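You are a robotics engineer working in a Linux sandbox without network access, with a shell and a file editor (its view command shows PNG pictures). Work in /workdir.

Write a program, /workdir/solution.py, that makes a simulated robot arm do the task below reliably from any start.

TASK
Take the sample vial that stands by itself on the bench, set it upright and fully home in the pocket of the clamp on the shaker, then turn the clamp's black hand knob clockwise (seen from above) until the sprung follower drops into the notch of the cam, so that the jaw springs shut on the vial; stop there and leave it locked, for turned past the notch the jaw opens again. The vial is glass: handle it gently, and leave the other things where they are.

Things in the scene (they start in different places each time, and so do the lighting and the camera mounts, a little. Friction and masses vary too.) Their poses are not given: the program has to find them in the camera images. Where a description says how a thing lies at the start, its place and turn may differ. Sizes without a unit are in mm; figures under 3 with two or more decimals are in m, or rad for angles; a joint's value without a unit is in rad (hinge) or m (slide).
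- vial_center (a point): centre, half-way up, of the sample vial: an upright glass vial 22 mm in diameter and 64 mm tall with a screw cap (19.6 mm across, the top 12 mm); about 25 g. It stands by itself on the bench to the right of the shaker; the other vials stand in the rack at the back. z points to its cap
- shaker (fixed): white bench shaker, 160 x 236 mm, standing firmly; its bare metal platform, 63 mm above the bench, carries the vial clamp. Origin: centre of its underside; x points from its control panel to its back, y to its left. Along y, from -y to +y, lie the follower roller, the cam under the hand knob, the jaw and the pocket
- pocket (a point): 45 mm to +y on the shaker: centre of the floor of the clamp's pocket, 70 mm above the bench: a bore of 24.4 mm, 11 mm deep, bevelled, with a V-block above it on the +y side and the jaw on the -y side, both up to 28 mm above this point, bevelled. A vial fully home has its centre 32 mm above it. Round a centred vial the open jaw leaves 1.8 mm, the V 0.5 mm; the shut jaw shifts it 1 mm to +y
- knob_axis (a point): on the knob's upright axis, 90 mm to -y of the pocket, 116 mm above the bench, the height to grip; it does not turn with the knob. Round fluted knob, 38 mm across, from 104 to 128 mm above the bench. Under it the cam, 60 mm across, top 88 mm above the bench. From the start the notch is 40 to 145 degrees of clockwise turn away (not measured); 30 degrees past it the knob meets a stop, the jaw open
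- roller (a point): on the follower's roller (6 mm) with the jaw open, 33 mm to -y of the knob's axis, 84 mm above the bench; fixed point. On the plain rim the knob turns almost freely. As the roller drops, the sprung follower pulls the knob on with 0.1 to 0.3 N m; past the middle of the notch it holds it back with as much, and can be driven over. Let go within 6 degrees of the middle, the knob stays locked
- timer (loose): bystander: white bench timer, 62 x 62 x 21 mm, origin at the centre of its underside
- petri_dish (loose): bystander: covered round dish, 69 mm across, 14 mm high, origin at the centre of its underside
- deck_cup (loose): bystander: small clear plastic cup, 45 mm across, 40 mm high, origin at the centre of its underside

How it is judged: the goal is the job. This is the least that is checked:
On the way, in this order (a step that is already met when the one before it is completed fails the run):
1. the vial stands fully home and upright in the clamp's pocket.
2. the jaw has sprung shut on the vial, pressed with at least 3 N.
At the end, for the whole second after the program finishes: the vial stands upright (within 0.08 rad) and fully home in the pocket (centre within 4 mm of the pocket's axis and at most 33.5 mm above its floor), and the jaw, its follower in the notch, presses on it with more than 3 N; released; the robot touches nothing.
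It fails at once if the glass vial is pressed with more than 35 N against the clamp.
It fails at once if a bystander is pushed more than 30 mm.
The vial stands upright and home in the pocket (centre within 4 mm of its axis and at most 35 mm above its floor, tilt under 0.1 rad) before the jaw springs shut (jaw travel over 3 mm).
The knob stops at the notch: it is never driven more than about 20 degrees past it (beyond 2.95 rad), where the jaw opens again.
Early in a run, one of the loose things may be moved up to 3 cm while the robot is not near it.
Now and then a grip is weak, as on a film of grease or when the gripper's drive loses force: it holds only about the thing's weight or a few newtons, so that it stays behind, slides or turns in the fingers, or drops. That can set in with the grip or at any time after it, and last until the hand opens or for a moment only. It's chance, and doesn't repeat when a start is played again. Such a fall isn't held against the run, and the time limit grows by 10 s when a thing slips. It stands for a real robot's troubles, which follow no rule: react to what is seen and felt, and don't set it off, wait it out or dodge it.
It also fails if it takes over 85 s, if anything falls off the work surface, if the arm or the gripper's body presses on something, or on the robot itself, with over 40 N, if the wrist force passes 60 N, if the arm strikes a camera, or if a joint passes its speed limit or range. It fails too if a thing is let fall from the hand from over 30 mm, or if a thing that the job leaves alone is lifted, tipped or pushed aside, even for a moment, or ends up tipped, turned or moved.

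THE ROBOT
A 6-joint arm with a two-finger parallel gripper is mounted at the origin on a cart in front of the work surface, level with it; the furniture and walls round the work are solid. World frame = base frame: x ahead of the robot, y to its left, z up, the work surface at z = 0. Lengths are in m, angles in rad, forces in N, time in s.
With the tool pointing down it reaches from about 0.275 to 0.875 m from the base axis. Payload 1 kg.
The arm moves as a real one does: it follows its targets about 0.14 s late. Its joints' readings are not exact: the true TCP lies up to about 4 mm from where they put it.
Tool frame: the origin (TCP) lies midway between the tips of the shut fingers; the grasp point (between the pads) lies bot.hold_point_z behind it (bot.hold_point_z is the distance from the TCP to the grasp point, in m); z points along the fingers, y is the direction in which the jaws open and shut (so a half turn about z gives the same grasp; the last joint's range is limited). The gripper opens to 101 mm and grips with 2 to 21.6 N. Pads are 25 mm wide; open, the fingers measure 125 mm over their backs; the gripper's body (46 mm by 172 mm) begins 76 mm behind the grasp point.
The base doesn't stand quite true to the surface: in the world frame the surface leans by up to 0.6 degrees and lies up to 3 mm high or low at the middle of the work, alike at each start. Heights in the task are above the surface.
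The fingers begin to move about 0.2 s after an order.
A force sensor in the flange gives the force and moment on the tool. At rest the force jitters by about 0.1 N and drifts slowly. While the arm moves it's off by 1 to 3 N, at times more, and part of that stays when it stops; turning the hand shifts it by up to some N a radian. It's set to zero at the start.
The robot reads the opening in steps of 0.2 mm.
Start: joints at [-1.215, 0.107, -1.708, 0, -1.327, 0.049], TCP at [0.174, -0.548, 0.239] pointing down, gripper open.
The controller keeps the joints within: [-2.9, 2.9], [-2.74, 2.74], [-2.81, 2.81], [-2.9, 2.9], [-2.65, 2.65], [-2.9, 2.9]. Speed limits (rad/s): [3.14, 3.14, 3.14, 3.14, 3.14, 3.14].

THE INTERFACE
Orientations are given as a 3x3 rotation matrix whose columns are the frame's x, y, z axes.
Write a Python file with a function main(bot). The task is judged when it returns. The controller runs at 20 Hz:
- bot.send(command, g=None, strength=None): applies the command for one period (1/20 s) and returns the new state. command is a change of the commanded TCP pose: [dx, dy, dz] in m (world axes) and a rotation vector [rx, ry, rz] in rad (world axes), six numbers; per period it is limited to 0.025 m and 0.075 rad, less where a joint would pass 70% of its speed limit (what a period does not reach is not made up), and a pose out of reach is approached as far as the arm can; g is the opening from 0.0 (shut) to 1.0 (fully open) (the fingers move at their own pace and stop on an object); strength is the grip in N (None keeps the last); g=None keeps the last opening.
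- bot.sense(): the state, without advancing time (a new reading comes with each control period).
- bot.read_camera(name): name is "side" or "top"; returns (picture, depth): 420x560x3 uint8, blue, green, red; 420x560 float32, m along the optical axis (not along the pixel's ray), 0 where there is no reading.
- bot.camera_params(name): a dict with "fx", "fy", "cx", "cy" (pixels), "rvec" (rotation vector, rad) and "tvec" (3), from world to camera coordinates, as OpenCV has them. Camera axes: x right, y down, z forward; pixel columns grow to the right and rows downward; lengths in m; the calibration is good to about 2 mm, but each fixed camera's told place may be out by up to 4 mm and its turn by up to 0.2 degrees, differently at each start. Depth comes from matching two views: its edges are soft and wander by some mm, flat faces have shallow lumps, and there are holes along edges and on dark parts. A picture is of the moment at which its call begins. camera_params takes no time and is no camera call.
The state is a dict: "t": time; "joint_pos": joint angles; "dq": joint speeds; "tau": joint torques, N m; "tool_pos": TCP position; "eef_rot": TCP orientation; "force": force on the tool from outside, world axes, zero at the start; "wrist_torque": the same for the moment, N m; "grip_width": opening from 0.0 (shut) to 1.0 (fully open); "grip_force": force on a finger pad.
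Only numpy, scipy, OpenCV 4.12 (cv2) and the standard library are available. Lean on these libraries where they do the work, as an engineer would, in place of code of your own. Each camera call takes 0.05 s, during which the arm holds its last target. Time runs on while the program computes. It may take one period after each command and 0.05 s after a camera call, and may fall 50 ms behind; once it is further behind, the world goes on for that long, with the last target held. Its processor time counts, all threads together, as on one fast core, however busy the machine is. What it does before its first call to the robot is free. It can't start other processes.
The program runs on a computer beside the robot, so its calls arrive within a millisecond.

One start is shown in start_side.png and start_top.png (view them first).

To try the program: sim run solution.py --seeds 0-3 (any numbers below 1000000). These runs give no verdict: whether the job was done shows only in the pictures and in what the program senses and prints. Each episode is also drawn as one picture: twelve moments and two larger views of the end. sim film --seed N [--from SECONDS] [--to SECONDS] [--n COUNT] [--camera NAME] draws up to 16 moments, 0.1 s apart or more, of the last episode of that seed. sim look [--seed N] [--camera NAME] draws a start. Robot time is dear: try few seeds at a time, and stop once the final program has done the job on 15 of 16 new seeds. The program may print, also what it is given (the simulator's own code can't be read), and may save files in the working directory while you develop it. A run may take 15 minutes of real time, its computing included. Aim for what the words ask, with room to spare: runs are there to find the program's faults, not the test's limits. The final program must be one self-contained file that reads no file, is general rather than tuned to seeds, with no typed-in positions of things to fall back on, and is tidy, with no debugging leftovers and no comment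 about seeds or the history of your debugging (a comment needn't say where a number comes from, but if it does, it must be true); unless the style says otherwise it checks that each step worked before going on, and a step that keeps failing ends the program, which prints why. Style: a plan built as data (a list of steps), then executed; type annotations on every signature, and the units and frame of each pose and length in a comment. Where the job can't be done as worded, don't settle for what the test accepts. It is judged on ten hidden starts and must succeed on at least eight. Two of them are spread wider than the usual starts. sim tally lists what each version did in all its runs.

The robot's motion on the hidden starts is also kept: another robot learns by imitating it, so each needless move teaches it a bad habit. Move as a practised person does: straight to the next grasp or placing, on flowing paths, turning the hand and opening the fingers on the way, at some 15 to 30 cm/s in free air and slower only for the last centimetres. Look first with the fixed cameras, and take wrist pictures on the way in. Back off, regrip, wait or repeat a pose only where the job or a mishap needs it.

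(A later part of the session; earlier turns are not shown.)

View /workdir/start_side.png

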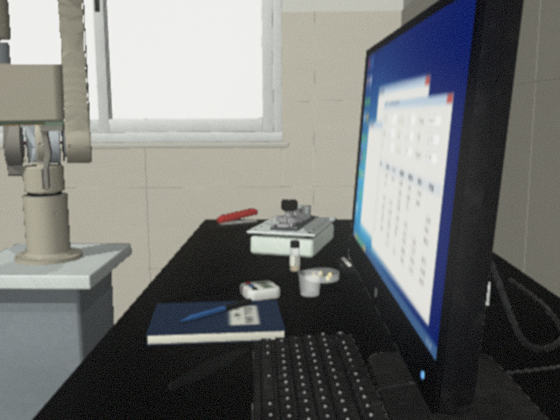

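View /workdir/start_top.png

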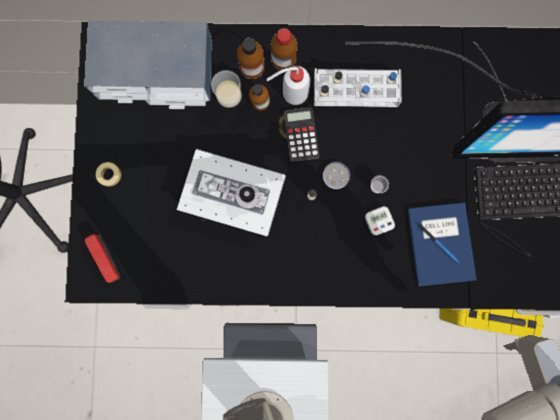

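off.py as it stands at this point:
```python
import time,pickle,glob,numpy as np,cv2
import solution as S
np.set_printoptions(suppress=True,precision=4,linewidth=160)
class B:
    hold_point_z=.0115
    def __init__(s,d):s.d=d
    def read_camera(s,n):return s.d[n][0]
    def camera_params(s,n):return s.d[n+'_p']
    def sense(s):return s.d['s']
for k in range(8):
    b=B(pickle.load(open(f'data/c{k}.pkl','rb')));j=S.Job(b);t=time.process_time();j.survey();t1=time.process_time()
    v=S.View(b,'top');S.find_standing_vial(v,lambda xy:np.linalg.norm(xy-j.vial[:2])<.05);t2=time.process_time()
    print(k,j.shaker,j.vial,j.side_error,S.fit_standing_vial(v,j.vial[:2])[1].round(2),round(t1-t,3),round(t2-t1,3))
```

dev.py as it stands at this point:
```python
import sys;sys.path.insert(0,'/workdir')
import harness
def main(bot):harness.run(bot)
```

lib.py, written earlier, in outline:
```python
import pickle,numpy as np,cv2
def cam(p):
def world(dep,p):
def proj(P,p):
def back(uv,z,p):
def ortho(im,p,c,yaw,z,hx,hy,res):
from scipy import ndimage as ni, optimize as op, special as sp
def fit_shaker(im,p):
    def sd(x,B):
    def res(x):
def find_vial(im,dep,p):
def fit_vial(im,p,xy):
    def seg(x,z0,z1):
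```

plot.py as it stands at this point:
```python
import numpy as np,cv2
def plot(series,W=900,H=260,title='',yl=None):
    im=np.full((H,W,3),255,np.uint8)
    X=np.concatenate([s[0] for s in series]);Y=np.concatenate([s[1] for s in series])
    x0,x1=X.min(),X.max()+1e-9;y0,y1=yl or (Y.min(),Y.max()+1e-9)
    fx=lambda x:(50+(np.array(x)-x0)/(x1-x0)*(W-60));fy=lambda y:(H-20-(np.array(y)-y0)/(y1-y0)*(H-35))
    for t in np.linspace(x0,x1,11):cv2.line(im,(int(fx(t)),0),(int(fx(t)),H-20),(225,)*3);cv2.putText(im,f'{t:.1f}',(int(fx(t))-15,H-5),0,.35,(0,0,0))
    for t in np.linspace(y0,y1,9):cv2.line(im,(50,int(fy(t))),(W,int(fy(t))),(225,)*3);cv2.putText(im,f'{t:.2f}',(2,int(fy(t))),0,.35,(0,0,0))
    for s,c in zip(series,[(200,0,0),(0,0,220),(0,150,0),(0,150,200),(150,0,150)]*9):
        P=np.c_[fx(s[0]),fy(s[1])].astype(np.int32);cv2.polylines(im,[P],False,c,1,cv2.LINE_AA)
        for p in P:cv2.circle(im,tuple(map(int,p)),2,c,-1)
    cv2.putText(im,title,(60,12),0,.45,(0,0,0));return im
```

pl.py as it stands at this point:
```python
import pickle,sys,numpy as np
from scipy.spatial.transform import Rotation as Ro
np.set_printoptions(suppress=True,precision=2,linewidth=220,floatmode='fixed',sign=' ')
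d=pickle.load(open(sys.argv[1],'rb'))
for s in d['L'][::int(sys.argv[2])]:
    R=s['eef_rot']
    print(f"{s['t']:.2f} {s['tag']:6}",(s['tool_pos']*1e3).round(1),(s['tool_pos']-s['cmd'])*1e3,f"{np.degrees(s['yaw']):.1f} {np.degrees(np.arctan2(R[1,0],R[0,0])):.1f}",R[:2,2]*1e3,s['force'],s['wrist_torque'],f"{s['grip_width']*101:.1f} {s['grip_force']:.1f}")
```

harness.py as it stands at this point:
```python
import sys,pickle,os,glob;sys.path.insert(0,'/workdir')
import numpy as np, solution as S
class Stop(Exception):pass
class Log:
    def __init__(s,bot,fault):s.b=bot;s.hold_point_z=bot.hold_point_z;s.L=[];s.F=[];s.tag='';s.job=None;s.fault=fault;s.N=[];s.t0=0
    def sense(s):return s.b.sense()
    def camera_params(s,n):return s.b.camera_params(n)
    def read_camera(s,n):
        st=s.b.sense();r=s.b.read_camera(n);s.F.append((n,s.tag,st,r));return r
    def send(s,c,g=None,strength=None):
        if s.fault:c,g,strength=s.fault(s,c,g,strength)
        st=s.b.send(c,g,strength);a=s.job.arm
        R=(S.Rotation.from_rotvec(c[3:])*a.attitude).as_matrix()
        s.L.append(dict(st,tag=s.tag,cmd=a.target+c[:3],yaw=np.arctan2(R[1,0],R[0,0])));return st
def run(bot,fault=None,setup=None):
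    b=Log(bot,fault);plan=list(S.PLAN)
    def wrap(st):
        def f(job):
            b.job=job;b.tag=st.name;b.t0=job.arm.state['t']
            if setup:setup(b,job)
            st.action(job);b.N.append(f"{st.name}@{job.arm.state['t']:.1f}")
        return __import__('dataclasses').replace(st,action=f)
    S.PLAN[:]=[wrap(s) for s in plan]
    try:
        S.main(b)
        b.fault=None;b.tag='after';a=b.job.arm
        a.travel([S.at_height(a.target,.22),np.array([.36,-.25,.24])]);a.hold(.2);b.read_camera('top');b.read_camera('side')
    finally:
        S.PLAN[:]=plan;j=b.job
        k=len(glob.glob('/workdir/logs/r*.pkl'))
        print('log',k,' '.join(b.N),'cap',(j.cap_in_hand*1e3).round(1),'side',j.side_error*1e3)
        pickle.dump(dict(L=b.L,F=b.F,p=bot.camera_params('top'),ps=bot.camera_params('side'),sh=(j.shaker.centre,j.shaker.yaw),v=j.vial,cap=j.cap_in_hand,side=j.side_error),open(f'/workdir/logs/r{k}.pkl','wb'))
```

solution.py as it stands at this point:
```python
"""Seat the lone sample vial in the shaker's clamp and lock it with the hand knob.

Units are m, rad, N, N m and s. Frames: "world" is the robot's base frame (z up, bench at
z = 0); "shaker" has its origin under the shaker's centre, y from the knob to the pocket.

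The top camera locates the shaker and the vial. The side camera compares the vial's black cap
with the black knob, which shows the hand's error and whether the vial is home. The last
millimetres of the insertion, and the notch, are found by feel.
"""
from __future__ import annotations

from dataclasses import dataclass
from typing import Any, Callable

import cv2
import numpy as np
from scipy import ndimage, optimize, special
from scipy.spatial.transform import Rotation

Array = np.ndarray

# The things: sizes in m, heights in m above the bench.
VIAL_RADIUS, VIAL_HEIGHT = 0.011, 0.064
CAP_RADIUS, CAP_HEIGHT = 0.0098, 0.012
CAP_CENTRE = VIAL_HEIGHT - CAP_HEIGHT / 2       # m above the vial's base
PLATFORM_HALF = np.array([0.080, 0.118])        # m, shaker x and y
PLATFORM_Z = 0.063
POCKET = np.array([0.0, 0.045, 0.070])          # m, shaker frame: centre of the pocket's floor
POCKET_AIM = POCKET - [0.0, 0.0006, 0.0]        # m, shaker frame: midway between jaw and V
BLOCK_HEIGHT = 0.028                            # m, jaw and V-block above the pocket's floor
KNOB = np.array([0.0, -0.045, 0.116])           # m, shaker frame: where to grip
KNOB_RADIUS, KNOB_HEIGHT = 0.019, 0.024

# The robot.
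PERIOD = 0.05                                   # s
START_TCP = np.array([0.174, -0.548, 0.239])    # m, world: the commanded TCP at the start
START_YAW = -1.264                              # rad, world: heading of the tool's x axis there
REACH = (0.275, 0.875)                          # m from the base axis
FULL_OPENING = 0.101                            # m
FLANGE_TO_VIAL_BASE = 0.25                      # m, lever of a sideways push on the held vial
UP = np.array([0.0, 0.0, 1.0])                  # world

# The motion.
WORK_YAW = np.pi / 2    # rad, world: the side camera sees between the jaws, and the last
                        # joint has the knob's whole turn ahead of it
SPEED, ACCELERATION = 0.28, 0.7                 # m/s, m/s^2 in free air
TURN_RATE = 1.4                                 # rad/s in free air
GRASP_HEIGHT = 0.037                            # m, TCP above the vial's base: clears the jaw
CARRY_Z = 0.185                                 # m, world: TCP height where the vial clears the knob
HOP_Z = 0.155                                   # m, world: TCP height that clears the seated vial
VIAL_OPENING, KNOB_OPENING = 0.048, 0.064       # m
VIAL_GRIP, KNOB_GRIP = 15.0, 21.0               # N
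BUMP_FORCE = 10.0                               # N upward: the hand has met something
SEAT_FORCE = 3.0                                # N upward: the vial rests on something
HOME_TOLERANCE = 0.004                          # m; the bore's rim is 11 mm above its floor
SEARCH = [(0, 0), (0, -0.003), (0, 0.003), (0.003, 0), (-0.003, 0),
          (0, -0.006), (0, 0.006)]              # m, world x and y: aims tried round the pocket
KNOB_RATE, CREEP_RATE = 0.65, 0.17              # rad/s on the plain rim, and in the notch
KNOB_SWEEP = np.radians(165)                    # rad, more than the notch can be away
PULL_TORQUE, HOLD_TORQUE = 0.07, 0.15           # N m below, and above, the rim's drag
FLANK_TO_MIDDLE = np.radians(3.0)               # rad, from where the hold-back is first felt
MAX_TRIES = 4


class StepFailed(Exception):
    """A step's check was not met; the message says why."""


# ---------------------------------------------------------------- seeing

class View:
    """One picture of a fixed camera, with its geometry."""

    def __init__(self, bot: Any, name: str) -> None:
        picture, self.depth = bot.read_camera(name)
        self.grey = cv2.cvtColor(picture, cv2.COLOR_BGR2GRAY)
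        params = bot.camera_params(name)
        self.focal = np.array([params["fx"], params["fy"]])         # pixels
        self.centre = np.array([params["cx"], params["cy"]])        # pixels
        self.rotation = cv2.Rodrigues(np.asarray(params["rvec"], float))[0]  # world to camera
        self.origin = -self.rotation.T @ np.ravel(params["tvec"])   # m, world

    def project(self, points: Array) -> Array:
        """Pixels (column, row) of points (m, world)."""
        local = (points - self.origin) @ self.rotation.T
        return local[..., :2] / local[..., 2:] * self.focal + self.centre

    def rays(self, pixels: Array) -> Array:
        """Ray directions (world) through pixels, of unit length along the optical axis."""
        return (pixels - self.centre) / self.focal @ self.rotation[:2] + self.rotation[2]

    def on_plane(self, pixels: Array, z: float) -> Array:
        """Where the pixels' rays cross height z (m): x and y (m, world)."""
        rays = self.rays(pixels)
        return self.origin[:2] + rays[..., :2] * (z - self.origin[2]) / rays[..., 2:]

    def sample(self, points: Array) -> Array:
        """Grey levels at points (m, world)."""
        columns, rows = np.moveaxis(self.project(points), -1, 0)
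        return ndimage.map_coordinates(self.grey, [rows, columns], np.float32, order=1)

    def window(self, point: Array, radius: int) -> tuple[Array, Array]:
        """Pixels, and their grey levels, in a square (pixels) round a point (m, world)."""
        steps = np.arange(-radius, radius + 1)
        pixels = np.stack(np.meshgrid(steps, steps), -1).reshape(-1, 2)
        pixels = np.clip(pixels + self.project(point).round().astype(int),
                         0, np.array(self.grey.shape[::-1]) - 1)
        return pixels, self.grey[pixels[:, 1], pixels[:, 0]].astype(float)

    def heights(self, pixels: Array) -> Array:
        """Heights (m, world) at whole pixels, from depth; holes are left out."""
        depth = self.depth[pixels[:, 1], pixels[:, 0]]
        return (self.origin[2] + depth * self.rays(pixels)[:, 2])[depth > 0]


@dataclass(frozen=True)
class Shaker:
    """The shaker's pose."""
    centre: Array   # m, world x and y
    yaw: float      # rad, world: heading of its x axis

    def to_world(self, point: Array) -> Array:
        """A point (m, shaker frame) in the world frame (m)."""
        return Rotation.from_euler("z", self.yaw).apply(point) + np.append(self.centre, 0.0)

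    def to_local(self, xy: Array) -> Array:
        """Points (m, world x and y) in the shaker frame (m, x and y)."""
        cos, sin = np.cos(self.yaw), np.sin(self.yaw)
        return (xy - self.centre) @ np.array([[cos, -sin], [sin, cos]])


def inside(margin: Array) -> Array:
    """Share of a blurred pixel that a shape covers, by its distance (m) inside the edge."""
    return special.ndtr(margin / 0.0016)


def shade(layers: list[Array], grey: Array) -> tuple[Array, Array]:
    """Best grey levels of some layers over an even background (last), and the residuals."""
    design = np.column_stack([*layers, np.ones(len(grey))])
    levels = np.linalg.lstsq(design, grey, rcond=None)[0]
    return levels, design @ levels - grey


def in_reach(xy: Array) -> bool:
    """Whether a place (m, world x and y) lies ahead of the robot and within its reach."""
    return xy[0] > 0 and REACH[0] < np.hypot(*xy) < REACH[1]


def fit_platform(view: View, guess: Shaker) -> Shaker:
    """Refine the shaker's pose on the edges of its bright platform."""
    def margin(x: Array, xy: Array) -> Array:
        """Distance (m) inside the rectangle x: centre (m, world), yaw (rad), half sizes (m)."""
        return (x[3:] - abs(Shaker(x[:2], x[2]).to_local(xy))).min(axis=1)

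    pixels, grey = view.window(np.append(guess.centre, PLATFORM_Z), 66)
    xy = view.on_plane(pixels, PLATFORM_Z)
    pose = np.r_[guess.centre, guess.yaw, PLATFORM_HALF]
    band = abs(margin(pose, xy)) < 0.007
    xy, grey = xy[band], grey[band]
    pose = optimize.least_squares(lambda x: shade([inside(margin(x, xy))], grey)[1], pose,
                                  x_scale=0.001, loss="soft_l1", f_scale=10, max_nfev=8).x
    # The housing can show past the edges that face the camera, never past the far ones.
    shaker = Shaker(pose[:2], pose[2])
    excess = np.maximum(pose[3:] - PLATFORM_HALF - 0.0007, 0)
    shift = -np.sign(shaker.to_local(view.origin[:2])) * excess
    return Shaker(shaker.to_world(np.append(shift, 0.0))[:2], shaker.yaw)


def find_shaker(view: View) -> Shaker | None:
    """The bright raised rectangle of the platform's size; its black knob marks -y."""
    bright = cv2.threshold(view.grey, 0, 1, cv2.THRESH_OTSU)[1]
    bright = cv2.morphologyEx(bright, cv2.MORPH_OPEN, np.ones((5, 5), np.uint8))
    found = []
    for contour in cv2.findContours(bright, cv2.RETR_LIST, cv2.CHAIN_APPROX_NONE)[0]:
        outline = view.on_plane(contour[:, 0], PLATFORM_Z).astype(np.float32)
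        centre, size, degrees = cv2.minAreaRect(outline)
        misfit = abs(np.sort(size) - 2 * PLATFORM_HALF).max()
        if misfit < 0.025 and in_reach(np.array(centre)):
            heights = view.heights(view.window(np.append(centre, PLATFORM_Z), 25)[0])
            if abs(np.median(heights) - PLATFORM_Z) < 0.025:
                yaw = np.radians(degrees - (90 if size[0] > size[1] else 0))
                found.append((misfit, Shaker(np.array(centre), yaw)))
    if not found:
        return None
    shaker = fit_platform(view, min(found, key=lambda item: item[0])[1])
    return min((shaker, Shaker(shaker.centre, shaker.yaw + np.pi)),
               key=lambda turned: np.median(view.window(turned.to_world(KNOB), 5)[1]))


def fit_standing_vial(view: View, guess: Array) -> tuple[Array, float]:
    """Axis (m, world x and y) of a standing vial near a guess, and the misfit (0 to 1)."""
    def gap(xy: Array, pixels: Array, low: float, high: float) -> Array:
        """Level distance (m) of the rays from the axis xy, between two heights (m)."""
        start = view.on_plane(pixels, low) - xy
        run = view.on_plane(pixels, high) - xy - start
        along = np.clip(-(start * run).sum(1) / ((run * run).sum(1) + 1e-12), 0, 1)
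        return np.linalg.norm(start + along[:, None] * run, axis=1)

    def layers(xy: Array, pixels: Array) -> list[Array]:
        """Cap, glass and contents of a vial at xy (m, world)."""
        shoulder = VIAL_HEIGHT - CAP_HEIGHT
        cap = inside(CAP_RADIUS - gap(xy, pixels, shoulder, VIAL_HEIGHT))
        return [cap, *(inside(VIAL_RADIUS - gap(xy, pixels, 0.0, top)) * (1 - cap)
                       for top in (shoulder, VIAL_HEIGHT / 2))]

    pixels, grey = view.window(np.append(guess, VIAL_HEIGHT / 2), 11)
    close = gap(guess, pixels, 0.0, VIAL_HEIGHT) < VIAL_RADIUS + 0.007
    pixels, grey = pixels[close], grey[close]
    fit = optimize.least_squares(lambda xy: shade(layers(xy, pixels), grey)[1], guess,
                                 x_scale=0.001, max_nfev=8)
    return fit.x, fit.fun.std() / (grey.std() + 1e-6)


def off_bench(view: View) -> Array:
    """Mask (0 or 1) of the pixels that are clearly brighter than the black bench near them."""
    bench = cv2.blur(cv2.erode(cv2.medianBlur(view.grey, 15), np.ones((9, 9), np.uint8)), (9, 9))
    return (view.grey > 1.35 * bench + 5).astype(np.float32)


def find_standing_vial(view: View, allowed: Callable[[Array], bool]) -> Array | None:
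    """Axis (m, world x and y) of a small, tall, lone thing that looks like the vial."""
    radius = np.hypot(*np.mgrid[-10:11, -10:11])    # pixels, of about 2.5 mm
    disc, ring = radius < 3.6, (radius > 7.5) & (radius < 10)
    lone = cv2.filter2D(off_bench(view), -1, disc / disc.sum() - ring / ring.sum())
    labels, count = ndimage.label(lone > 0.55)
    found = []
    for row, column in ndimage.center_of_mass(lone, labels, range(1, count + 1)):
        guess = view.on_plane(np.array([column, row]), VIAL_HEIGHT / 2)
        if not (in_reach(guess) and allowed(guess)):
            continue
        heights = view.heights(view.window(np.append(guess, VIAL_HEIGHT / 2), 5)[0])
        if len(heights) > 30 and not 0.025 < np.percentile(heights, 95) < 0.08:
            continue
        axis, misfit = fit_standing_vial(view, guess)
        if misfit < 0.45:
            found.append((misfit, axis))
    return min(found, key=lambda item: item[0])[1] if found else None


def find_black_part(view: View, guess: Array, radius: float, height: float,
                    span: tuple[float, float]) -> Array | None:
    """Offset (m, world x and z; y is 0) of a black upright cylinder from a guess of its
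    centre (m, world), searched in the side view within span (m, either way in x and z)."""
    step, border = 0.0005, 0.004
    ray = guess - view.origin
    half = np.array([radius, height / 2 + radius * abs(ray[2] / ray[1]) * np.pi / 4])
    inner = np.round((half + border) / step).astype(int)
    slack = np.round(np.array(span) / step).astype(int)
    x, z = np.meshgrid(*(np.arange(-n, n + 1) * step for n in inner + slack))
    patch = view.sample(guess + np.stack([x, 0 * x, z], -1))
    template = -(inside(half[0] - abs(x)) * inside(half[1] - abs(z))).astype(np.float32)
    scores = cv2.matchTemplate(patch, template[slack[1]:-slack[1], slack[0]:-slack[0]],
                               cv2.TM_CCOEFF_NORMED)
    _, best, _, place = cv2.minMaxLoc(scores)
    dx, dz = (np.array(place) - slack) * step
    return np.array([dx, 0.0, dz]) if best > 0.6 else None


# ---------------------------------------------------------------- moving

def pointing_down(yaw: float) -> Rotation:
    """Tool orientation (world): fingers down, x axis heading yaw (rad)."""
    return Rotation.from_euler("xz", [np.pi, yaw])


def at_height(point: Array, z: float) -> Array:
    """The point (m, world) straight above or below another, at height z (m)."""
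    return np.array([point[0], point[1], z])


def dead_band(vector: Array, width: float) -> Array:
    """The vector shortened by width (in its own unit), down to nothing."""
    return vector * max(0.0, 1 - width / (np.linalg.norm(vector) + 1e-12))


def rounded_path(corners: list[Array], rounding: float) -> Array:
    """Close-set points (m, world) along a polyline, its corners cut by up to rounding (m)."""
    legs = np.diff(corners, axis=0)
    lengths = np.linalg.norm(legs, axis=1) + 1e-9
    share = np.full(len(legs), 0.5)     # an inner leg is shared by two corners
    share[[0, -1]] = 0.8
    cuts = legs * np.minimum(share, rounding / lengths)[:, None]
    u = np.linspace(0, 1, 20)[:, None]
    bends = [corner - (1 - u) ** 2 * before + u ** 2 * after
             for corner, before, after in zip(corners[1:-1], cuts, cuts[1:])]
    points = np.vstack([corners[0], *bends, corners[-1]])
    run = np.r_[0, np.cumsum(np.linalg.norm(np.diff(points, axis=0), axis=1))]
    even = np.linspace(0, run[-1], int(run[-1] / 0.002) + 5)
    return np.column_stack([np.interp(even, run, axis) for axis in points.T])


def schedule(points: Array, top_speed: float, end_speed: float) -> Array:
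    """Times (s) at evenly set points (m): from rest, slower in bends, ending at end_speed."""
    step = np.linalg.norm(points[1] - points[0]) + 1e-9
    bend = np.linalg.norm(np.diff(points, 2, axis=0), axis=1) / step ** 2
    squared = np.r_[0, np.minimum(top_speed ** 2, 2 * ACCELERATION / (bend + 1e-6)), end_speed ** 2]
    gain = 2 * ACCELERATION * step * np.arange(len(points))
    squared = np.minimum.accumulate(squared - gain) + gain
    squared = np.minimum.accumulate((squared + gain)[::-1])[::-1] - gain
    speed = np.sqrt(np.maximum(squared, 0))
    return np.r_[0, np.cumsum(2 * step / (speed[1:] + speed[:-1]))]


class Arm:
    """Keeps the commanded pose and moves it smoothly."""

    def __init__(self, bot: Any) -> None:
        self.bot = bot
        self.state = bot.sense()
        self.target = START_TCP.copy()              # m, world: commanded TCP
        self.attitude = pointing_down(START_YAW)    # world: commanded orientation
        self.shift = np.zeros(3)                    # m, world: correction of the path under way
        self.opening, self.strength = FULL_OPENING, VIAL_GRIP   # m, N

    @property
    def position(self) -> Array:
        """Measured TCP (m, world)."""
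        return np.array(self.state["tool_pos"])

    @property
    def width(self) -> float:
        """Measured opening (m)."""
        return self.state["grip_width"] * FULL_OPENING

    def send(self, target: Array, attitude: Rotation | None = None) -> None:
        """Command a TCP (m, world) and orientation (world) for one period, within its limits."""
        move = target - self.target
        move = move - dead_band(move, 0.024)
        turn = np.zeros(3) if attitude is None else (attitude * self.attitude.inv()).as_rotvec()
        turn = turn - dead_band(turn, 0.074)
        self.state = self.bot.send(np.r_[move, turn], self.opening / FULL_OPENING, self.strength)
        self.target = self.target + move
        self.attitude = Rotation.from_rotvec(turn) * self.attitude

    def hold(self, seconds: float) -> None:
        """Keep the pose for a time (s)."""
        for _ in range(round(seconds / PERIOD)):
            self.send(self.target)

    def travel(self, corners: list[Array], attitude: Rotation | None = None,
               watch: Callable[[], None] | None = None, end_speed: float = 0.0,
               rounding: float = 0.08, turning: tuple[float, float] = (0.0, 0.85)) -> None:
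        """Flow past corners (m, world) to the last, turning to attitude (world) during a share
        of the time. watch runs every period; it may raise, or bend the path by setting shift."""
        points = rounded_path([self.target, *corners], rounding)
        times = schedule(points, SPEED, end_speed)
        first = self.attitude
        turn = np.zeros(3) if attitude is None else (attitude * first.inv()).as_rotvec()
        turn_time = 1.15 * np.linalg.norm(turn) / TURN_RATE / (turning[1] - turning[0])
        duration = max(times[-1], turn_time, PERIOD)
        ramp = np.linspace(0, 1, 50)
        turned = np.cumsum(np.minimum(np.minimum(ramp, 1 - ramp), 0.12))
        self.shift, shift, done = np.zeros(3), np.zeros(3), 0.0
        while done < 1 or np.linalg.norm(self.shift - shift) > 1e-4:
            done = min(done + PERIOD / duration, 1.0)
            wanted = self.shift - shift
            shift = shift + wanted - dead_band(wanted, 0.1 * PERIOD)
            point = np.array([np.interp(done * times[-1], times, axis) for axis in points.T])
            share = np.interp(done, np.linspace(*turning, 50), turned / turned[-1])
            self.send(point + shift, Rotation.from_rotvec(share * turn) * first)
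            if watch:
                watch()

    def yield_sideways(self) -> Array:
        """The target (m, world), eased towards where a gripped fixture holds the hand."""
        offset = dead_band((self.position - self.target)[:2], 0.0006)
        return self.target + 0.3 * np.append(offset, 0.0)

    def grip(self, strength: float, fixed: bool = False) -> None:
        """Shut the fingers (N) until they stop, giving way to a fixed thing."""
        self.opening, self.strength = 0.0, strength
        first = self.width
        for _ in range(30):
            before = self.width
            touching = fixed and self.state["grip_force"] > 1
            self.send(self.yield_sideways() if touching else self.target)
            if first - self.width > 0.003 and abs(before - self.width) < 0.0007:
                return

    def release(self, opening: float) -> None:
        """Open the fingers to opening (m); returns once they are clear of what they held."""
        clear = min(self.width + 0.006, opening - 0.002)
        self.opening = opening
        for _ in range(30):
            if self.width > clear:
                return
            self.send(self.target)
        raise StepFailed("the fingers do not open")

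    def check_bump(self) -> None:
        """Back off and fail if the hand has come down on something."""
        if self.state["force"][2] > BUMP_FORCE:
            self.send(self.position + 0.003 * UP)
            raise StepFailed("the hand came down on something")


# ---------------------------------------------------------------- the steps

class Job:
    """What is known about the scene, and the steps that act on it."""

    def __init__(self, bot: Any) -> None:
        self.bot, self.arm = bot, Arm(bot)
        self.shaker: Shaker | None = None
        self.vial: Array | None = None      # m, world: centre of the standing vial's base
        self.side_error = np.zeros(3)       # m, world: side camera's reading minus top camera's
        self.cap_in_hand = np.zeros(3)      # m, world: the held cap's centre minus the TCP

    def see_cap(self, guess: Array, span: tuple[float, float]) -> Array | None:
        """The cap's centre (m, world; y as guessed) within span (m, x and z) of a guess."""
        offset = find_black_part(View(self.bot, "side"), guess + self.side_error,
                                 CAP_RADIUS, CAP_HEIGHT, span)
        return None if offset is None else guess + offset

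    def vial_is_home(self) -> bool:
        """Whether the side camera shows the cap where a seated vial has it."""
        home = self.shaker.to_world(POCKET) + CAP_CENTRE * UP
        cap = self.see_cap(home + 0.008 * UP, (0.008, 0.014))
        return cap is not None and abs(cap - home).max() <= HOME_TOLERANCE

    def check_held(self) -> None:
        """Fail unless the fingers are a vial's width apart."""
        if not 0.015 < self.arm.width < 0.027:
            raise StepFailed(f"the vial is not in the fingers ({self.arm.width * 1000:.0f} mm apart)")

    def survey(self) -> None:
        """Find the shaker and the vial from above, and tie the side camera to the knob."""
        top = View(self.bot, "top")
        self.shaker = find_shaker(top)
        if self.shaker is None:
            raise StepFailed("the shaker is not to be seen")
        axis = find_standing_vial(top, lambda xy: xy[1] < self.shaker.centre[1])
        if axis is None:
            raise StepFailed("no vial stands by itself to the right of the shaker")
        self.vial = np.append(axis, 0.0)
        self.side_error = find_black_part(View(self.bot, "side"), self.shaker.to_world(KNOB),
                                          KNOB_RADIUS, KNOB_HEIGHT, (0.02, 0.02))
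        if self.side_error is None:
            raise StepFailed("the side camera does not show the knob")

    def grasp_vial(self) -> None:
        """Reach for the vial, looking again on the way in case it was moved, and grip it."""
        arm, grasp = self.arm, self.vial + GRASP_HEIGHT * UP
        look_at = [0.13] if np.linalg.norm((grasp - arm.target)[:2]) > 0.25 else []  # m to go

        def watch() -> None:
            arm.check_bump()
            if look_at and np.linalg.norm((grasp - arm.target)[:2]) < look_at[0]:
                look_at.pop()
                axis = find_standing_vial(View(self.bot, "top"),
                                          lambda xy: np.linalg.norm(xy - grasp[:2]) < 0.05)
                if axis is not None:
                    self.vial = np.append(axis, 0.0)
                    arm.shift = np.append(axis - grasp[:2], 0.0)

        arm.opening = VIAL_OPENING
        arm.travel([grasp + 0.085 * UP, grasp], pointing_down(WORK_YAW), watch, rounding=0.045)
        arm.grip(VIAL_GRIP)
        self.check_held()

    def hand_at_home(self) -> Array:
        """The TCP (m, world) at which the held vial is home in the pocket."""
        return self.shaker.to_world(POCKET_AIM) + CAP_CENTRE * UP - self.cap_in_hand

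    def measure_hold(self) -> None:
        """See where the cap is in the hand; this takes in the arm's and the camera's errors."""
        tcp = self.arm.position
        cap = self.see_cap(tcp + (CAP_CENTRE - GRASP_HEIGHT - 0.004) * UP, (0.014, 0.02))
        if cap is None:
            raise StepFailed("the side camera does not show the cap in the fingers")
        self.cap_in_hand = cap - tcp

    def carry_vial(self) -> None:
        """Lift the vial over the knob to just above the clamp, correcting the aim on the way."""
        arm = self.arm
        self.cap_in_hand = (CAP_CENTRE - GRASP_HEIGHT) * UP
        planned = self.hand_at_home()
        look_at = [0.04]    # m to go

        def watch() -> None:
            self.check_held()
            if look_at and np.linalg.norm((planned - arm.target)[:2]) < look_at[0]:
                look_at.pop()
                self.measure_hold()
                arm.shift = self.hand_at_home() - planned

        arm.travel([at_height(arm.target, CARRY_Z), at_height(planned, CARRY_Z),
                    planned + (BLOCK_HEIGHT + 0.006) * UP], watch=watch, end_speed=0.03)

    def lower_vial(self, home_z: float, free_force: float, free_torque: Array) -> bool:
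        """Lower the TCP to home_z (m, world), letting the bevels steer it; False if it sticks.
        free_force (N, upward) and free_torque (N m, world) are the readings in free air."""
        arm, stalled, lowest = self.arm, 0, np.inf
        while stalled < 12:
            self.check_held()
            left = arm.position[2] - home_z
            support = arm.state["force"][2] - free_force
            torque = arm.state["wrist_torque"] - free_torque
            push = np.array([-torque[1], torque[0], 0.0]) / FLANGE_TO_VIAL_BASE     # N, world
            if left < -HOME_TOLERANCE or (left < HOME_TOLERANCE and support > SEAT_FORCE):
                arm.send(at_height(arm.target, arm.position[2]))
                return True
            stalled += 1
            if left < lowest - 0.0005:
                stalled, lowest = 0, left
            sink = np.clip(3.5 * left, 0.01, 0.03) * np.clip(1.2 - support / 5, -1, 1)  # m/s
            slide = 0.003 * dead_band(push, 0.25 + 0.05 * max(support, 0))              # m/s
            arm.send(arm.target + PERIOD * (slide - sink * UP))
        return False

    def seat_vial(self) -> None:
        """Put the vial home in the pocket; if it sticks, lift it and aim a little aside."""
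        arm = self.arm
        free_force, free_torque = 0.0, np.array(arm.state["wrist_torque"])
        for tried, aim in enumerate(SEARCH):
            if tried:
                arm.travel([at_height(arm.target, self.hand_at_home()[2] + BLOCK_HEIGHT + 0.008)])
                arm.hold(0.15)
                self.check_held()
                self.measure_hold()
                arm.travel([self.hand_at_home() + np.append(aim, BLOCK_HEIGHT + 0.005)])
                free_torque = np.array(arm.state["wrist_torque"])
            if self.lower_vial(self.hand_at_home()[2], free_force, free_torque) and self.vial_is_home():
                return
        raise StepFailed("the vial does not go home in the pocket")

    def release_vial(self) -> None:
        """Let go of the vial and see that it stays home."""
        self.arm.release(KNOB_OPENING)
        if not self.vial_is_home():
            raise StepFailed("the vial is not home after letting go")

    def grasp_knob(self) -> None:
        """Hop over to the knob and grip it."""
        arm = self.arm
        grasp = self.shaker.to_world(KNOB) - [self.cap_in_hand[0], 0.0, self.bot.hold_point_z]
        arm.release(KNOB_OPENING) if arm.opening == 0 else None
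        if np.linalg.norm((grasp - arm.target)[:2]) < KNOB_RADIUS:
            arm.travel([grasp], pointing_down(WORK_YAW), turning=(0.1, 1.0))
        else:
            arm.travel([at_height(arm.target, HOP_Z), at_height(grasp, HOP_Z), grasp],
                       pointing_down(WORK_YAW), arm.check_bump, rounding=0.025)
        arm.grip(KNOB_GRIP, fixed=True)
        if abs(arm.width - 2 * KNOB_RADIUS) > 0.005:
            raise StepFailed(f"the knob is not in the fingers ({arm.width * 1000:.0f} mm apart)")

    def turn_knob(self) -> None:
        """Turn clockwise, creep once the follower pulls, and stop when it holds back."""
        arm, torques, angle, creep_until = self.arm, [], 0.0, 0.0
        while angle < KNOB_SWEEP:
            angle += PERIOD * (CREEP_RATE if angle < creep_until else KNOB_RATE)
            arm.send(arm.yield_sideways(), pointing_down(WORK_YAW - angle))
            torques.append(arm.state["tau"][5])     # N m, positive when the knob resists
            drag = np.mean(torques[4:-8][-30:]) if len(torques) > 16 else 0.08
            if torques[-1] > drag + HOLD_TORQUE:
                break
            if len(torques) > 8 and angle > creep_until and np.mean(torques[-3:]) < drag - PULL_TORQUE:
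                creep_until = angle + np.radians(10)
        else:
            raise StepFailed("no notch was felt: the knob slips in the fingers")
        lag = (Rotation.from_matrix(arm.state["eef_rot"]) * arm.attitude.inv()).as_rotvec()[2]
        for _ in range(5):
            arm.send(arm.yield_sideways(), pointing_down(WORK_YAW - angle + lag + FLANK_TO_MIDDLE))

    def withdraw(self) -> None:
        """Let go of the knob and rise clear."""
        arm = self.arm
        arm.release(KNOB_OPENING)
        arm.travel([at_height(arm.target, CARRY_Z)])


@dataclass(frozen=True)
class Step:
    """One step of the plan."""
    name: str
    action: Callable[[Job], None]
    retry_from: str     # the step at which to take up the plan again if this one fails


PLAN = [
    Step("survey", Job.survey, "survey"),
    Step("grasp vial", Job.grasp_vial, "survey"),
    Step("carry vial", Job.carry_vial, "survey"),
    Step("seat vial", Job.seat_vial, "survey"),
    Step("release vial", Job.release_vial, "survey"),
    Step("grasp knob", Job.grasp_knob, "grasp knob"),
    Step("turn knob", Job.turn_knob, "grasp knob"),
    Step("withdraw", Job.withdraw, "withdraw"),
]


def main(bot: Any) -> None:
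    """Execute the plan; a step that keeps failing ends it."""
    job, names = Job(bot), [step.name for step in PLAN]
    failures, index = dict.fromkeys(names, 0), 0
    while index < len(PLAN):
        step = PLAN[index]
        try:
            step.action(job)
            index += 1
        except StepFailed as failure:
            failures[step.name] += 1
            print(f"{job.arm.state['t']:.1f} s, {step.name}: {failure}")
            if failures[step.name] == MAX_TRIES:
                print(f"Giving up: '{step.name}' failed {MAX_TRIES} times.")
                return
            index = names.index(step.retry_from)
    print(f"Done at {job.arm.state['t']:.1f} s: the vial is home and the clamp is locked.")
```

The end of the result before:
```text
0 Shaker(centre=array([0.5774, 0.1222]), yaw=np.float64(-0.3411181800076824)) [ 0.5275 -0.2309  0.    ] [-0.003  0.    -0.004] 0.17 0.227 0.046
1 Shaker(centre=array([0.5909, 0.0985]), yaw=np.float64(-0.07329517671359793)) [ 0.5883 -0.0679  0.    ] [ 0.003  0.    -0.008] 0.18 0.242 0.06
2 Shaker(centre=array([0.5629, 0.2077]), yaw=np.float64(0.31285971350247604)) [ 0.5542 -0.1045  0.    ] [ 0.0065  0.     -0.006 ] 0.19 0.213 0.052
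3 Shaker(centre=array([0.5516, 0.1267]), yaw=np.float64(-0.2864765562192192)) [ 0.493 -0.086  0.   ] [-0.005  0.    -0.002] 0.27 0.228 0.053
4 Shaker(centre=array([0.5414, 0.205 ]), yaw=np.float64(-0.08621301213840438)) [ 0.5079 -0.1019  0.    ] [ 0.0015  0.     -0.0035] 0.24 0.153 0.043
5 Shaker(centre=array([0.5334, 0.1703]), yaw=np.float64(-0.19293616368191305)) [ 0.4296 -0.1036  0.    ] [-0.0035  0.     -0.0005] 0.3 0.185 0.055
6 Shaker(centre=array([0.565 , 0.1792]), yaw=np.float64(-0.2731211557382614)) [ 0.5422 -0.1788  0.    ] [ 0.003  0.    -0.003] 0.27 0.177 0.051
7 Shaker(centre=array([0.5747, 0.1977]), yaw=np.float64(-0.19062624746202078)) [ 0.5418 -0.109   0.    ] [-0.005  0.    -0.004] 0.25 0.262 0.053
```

```bash
cd /workdir; python3 - <<'E'
s=open('solution.py').read()
s=s.replace("""    labels, count = ndimage.label(lone > 0.55)
    found = []
    for row, column in ndimage.center_of_mass(lone, labels, range(1, count + 1)):
        guess = view.on_plane(np.array([column, row]), VIAL_HEIGHT / 2)
""","""    centres = cv2.connectedComponentsWithStats((lone > 0.55).astype(np.uint8))[3][1:]
    found = []
    for guess in view.on_plane(centres, VIAL_HEIGHT / 2):
""")
open('solution.py','w').write(s)
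E
OMP_NUM_THREADS=1 OPENBLAS_NUM_THREADS=1 python3 off.py | tail -3; sim run dev.py --seeds 0-2
cat > rep.py <<'E'
from lib import *
from plot import plot
import sys
rows=[]
for k in sys.argv[1:]:
    d=pickle.load(open(f'logs/r{k}.pkl','rb'));L=d['L']
    T=[s for s in L if s['tag']=='turn knob' or (s['tag']=='withdraw' and s['grip_force']>1)]
    S=[s for s in L if s['tag'] in('seat vial','release vial')]
    r=[]
    if S:
        t=np.array([s['t'] for s in S]);w0=S[0]['wrist_torque']
        r.append(plot([(t,[-(s['wrist_torque']-w0)[1]*4 for s in S]),(t,[(s['wrist_torque']-w0)[0]*4 for s in S]),(t,[s['force'][2] for s in S]),(t,[(s['tool_pos'][2]-.107)*200 for s in S])],500,240,f'{k} Fx Fy Fz z/5'))
        r.append(plot([(t,[(s['tool_pos']-S[0]['cmd'])[i]*1e3 for s in S]) for i in(0,1)],400,240,'dx dy'))
    else:r.append(np.zeros((240,900,3),np.uint8))
    if T:
        a=np.array([90-np.degrees(np.arctan2(s['eef_rot'][1,0],s['eef_rot'][0,0])) for s in T])
        r.append(plot([(a,[s['tau'][5] for s in T])],700,240,'tau6',(-.3,.5)))
    else:r.append(np.zeros((240,700,3),np.uint8))
    F=[f for f in d['F'] if f[0]=='top'][-1];c,y=d['sh']
    r.append(cv2.resize(ortho(F[3][0],d['p'],c,y,.088,.04,.11,.0005),(400,146)));r[-1]=np.vstack([r[-1],np.zeros((94,400,3),np.uint8)])
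    rows.append(np.hstack(r))
cv2.imwrite('pics/a.png',np.vstack(rows))
E
python3 rep.py 0 1 2
```

View /workdir/pics/a.png

```text
5 Shaker(centre=array([0.5334, 0.1703]), yaw=np.float64(-0.19293616368191305)) [ 0.4296 -0.1036  0.    ] [-0.0035  0.     -0.0005] 0.3 0.136 0.043
6 Shaker(centre=array([0.565 , 0.1792]), yaw=np.float64(-0.2731211557382614)) [ 0.5422 -0.1788  0.    ] [ 0.003  0.    -0.003] 0.27 0.154 0.041
7 Shaker(centre=array([0.5747, 0.1977]), yaw=np.float64(-0.19062624746202078)) [ 0.5418 -0.109   0.    ] [-0.005  0.    -0.004] 0.25 0.195 0.041
seed 0: ran (15.07 s, 0.12 s of it while the program computed)
  peaks (forces smoothed over 0.04 s; joint_speed as a share of its limit): {'wrist_N': 1.9, 'joint_speed': 0.38}
  printed:
    Done at 11.6 s: the vial is home and the clamp is locked.
    log 1 survey@0.0 grasp vial@3.5 carry vial@6.1 seat vial@8.0 release vial@8.3 grasp knob@10.0 turn knob@10.6 withdraw@11.6 cap [ 2.5  0.  20.5] side [-3.  0. -4.]
seed 1: ran (7.24 s, 0.49 s of it while the program computed)
  peaks (forces smoothed over 0.04 s; joint_speed as a share of its limit): {'wrist_N': 13.7, 'joint_speed': 0.29}
  printed:
    3.1 s, grasp vial: the hand came down on something
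    3.1 s, survey: no vial stands by itself to the right of the shaker
    3.1 s, survey: no vial stands by itself to the right of the shaker
    3.1 s, survey: no vial stands by itself to the right of the shaker
    3.1 s, survey: no vial stands by itself to the right of the shaker
    Giving up: 'survey' failed 4 times.
    log 0 survey@0.0 cap [0. 0. 0.] side [ 6.5  0.  -6. ]
seed 2: ran (16.77 s, 0.07 s of it while the program computed)
  peaks (forces smoothed over 0.04 s; joint_speed as a share of its limit): {'wrist_N': 4.54, 'joint_speed': 0.34}
  printed:
    Done at 13.3 s: the vial is home and the clamp is locked.
    log 2 survey@0.0 grasp vial@3.5 carry vial@5.6 seat vial@7.1 release vial@7.4 grasp knob@9.1 turn knob@12.3 withdraw@13.3 cap [ 2.  0. 20.] side [-5.  0. -2.]
seed 0 drawn, picture: /workdir/pics/film_12_0.png
seed 1 drawn, picture: /workdir/pics/film_12_1.png
seed 2 drawn, picture: /workdir/pics/film_12_2.png
3 run
```

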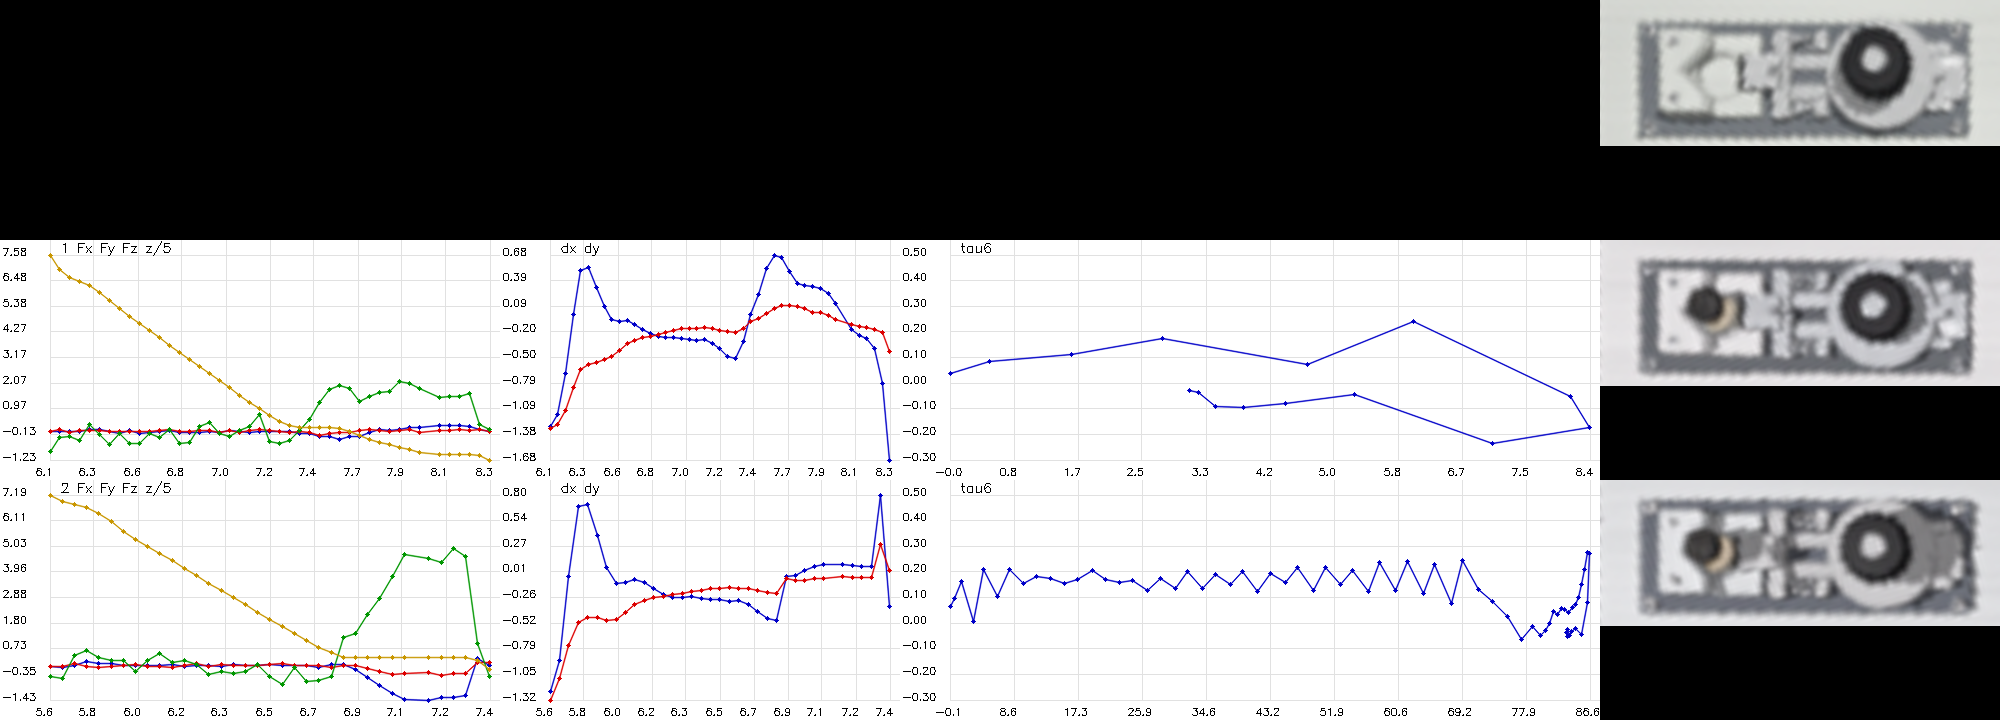

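```bash
cd /workdir; python3 pl.py logs/r0.pkl 1 | sed -n 38,66p; cat > v.py <<'E'
from lib import *
from plot import plot
d=pickle.load(open('logs/r0.pkl','rb'));print(d['v'],[(f[0],f[2]['t']) for f in d['F']])
o=[cv2.resize(f[3][0][100:300,200:420],None,fx=2,fy=2) for f in d['F'] if f[0]=='top']
L=[s for s in pickle.load(open('logs/r2.pkl','rb'))['L'] if s['tag'] in('turn knob','withdraw')]
t=np.array([s['t'] for s in L])
cv2.imwrite('pics/a.png',np.vstack([np.hstack([o[0],o[1],o[2],o[-1]]),plot([(t,[s['tau'][5] for s in L]),(t,[s['wrist_torque'][2] for s in L])],1760,400)]))
E
python3 v.py
```

View /workdir/pics/a.png

```text
2.08 grasp vial [ 454.60 -220.70  151.30] [-23.13 -27.09   5.79] 62.6 52.8 [-1.20  1.78] [-0.11  8.36 -0.14] [ 0.04 -0.01  0.13] 47.9 0.0
2.17 grasp vial [ 471.10 -201.10  145.80] [-15.60 -17.83   3.05] 66.4 59.4 [-0.26  3.40] [ 1.71 11.32 -0.94] [ 0.14 -0.15  0.12] 47.9 0.0
2.23 grasp vial [ 475.10 -195.30  144.00] [-20.57 -22.44   4.01] 70.2 62.0 [-4.41  2.17] [-1.29  8.46 -0.30] [-0.00  0.12  0.12] 47.9 0.0
2.27 grasp vial [ 482.50 -188.00  142.20] [-22.05 -25.62   4.89] 74.0 65.0 [-3.02  0.69] [-1.15  7.40  1.35] [-0.07  0.06  0.13] 47.9 0.0
2.33 grasp vial [ 491.50 -177.90  139.90] [-21.99 -25.97   5.36] 77.8 68.5 [-1.13  1.39] [-1.55  8.42  0.79] [ 0.04 -0.03  0.11] 47.9 0.0
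2.38 grasp vial [ 499.40 -168.30  137.30] [-22.98 -26.70   5.50] 81.4 72.0 [-2.36  1.38] [-3.14  8.71  1.36] [ 0.02  0.03  0.13] 47.9 0.0
2.42 grasp vial [ 508.20 -158.50  134.30] [-22.40 -26.39   5.46] 84.4 75.6 [-2.41  1.22] [-3.46  6.76 -0.04] [ 0.02  0.02  0.11] 47.9 0.0
2.48 grasp vial [ 516.90 -148.00  131.30] [-20.38 -23.75   6.58] 86.8 79.1 [-2.46  1.67] [-3.14  8.18 -0.77] [ 0.06 -0.01  0.12] 47.9 0.0
2.52 grasp vial [ 525.20 -138.30  128.30] [-17.70 -20.63   9.09] 88.5 82.2 [-1.99  1.70] [-4.19  9.84  1.61] [ 0.09 -0.01  0.12] 47.9 0.0
2.58 grasp vial [ 532.90 -130.00  124.80] [-14.92 -18.10  13.39] 89.6 84.8 [-0.76  1.22] [-3.36  9.87 -0.19] [ 0.07 -0.01  0.12] 47.9 0.0
2.62 grasp vial [ 539.60 -122.70  120.00] [-11.48 -14.57  17.26] 90.0 86.8 [ 0.32  0.94] [-3.58  8.99  2.04] [ 0.09 -0.01  0.12] 47.9 0.0
2.67 grasp vial [ 545.20 -116.30  113.40] [ -7.86 -10.56  20.07] 90.0 88.2 [ 1.12  0.98] [-2.80  8.31  2.02] [ 0.07 -0.04  0.10] 47.9 0.0
2.73 grasp vial [ 549.10 -111.50  105.30] [-5.03 -6.88 22.80] 90.0 89.1 [ 0.50  1.12] [-3.34  6.98  1.26] [ 0.09 -0.01  0.11] 47.9 0.0
2.77 grasp vial [ 551.50 -108.20   96.10] [-2.71 -3.73 25.25] 90.0 89.5 [-0.59  1.22] [-4.64  8.42  1.65] [ 0.08 -0.00  0.12] 47.9 0.0
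2.83 grasp vial [ 553.80 -106.20   86.30] [-0.41 -1.79 25.46] 90.0 89.8 [ 0.20  1.01] [-3.90  8.05  1.08] [ 0.07 -0.02  0.10] 47.9 0.0
2.88 grasp vial [ 555.10 -105.40   76.10] [ 0.86 -0.90 23.49] 90.0 89.9 [ 0.59  0.78] [-3.85  9.20  0.02] [ 0.08 -0.03  0.09] 47.9 0.0
2.92 grasp vial [ 554.80 -104.90   65.70] [ 0.62 -0.45 19.59] 90.0 89.9 [-1.29  1.00] [-4.57  7.88  0.44] [ 0.04  0.00  0.10] 47.9 0.0
2.98 grasp vial [ 556.10 -104.70   58.40] [ 1.87 -0.29 17.04] 90.0 90.3 [ 0.78  0.83] [-6.73 10.17  8.20] [ 0.27 -0.18  0.30] 47.9 5.5
3.02 grasp vial [ 564.00 -105.70   57.90] [ 9.78 -1.22 19.30] 90.0 90.1 [19.98 -2.97] [-3.15  8.32 14.20] [ 0.14 -0.67  0.12] 47.9 7.5
3.08 grasp vial [ 569.90 -106.30   56.70] [ 6.05 -0.64 -3.87] 90.0 90.3 [33.46 -4.93] [-1.25  8.86 13.82] [ 0.15 -1.05  0.21] 47.9 7.5
3.74 after  [ 563.10 -105.60   59.30] [-0.73  0.10 -2.57] 90.0 90.0 [-1.61  0.38] [-3.42  8.40  0.38] [ 0.03  0.00  0.10] 47.9 0.4
3.79 after  [ 562.90 -105.50   59.40] [-1.01  0.12 -4.69] 90.0 90.0 [-2.12  0.49] [-3.33  8.54 -0.30] [ 0.03 -0.02  0.10] 47.9 0.2
3.84 after  [ 562.10 -105.40   59.80] [-1.77  0.21 -8.63] 90.0 90.0 [-3.74  0.80] [-3.80  8.40 -0.92] [ 0.02 -0.00  0.09] 47.9 0.0
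3.89 after  [ 561.00 -105.40   61.00] [ -2.82   0.29 -13.54] 90.0 90.0 [-5.92  1.15] [-4.05  7.86 -0.83] [ 0.04 -0.01  0.10] 47.9 0.0
3.94 after  [ 560.10 -105.30   63.90] [ -3.77   0.38 -18.51] 90.0 90.0 [-7.84  1.42] [-4.71  7.70 -2.77] [ 0.04  0.02  0.09] 47.9 0.0
3.99 after  [ 559.90 -105.30   69.10] [ -3.93   0.40 -23.00] 90.0 90.0 [-8.15  1.49] [-5.41  8.24 -1.73] [ 0.03  0.03  0.11] 47.9 0.0
4.04 after  [ 560.60 -105.40   76.60] [ -3.26   0.27 -26.84] 90.0 90.0 [-6.66  1.17] [-4.10  8.99 -1.50] [ 0.02  0.03  0.10] 47.9 0.0
4.09 after  [ 561.50 -105.50   86.20] [ -2.37   0.11 -30.36] 90.0 90.0 [-4.67  0.76] [-3.82  7.92 -1.64] [ 0.01  0.03  0.11] 47.9 0.0
4.14 after  [ 562.20 -105.60   97.30] [ -1.69   0.02 -33.26] 90.0 90.0 [-3.10  0.51] [-3.30  8.97 -0.21] [ 0.03  0.02  0.11] 47.9 0.0
[ 0.55422971 -0.10445463  0.        ] [('top', 0.0), ('side', 0.125), ('top', 2.075), ('top', 3.075), ('top', 3.2083), ('top', 3.3667), ('top', 3.5333), ('top', 5.8417), ('side', 5.8917)]
```

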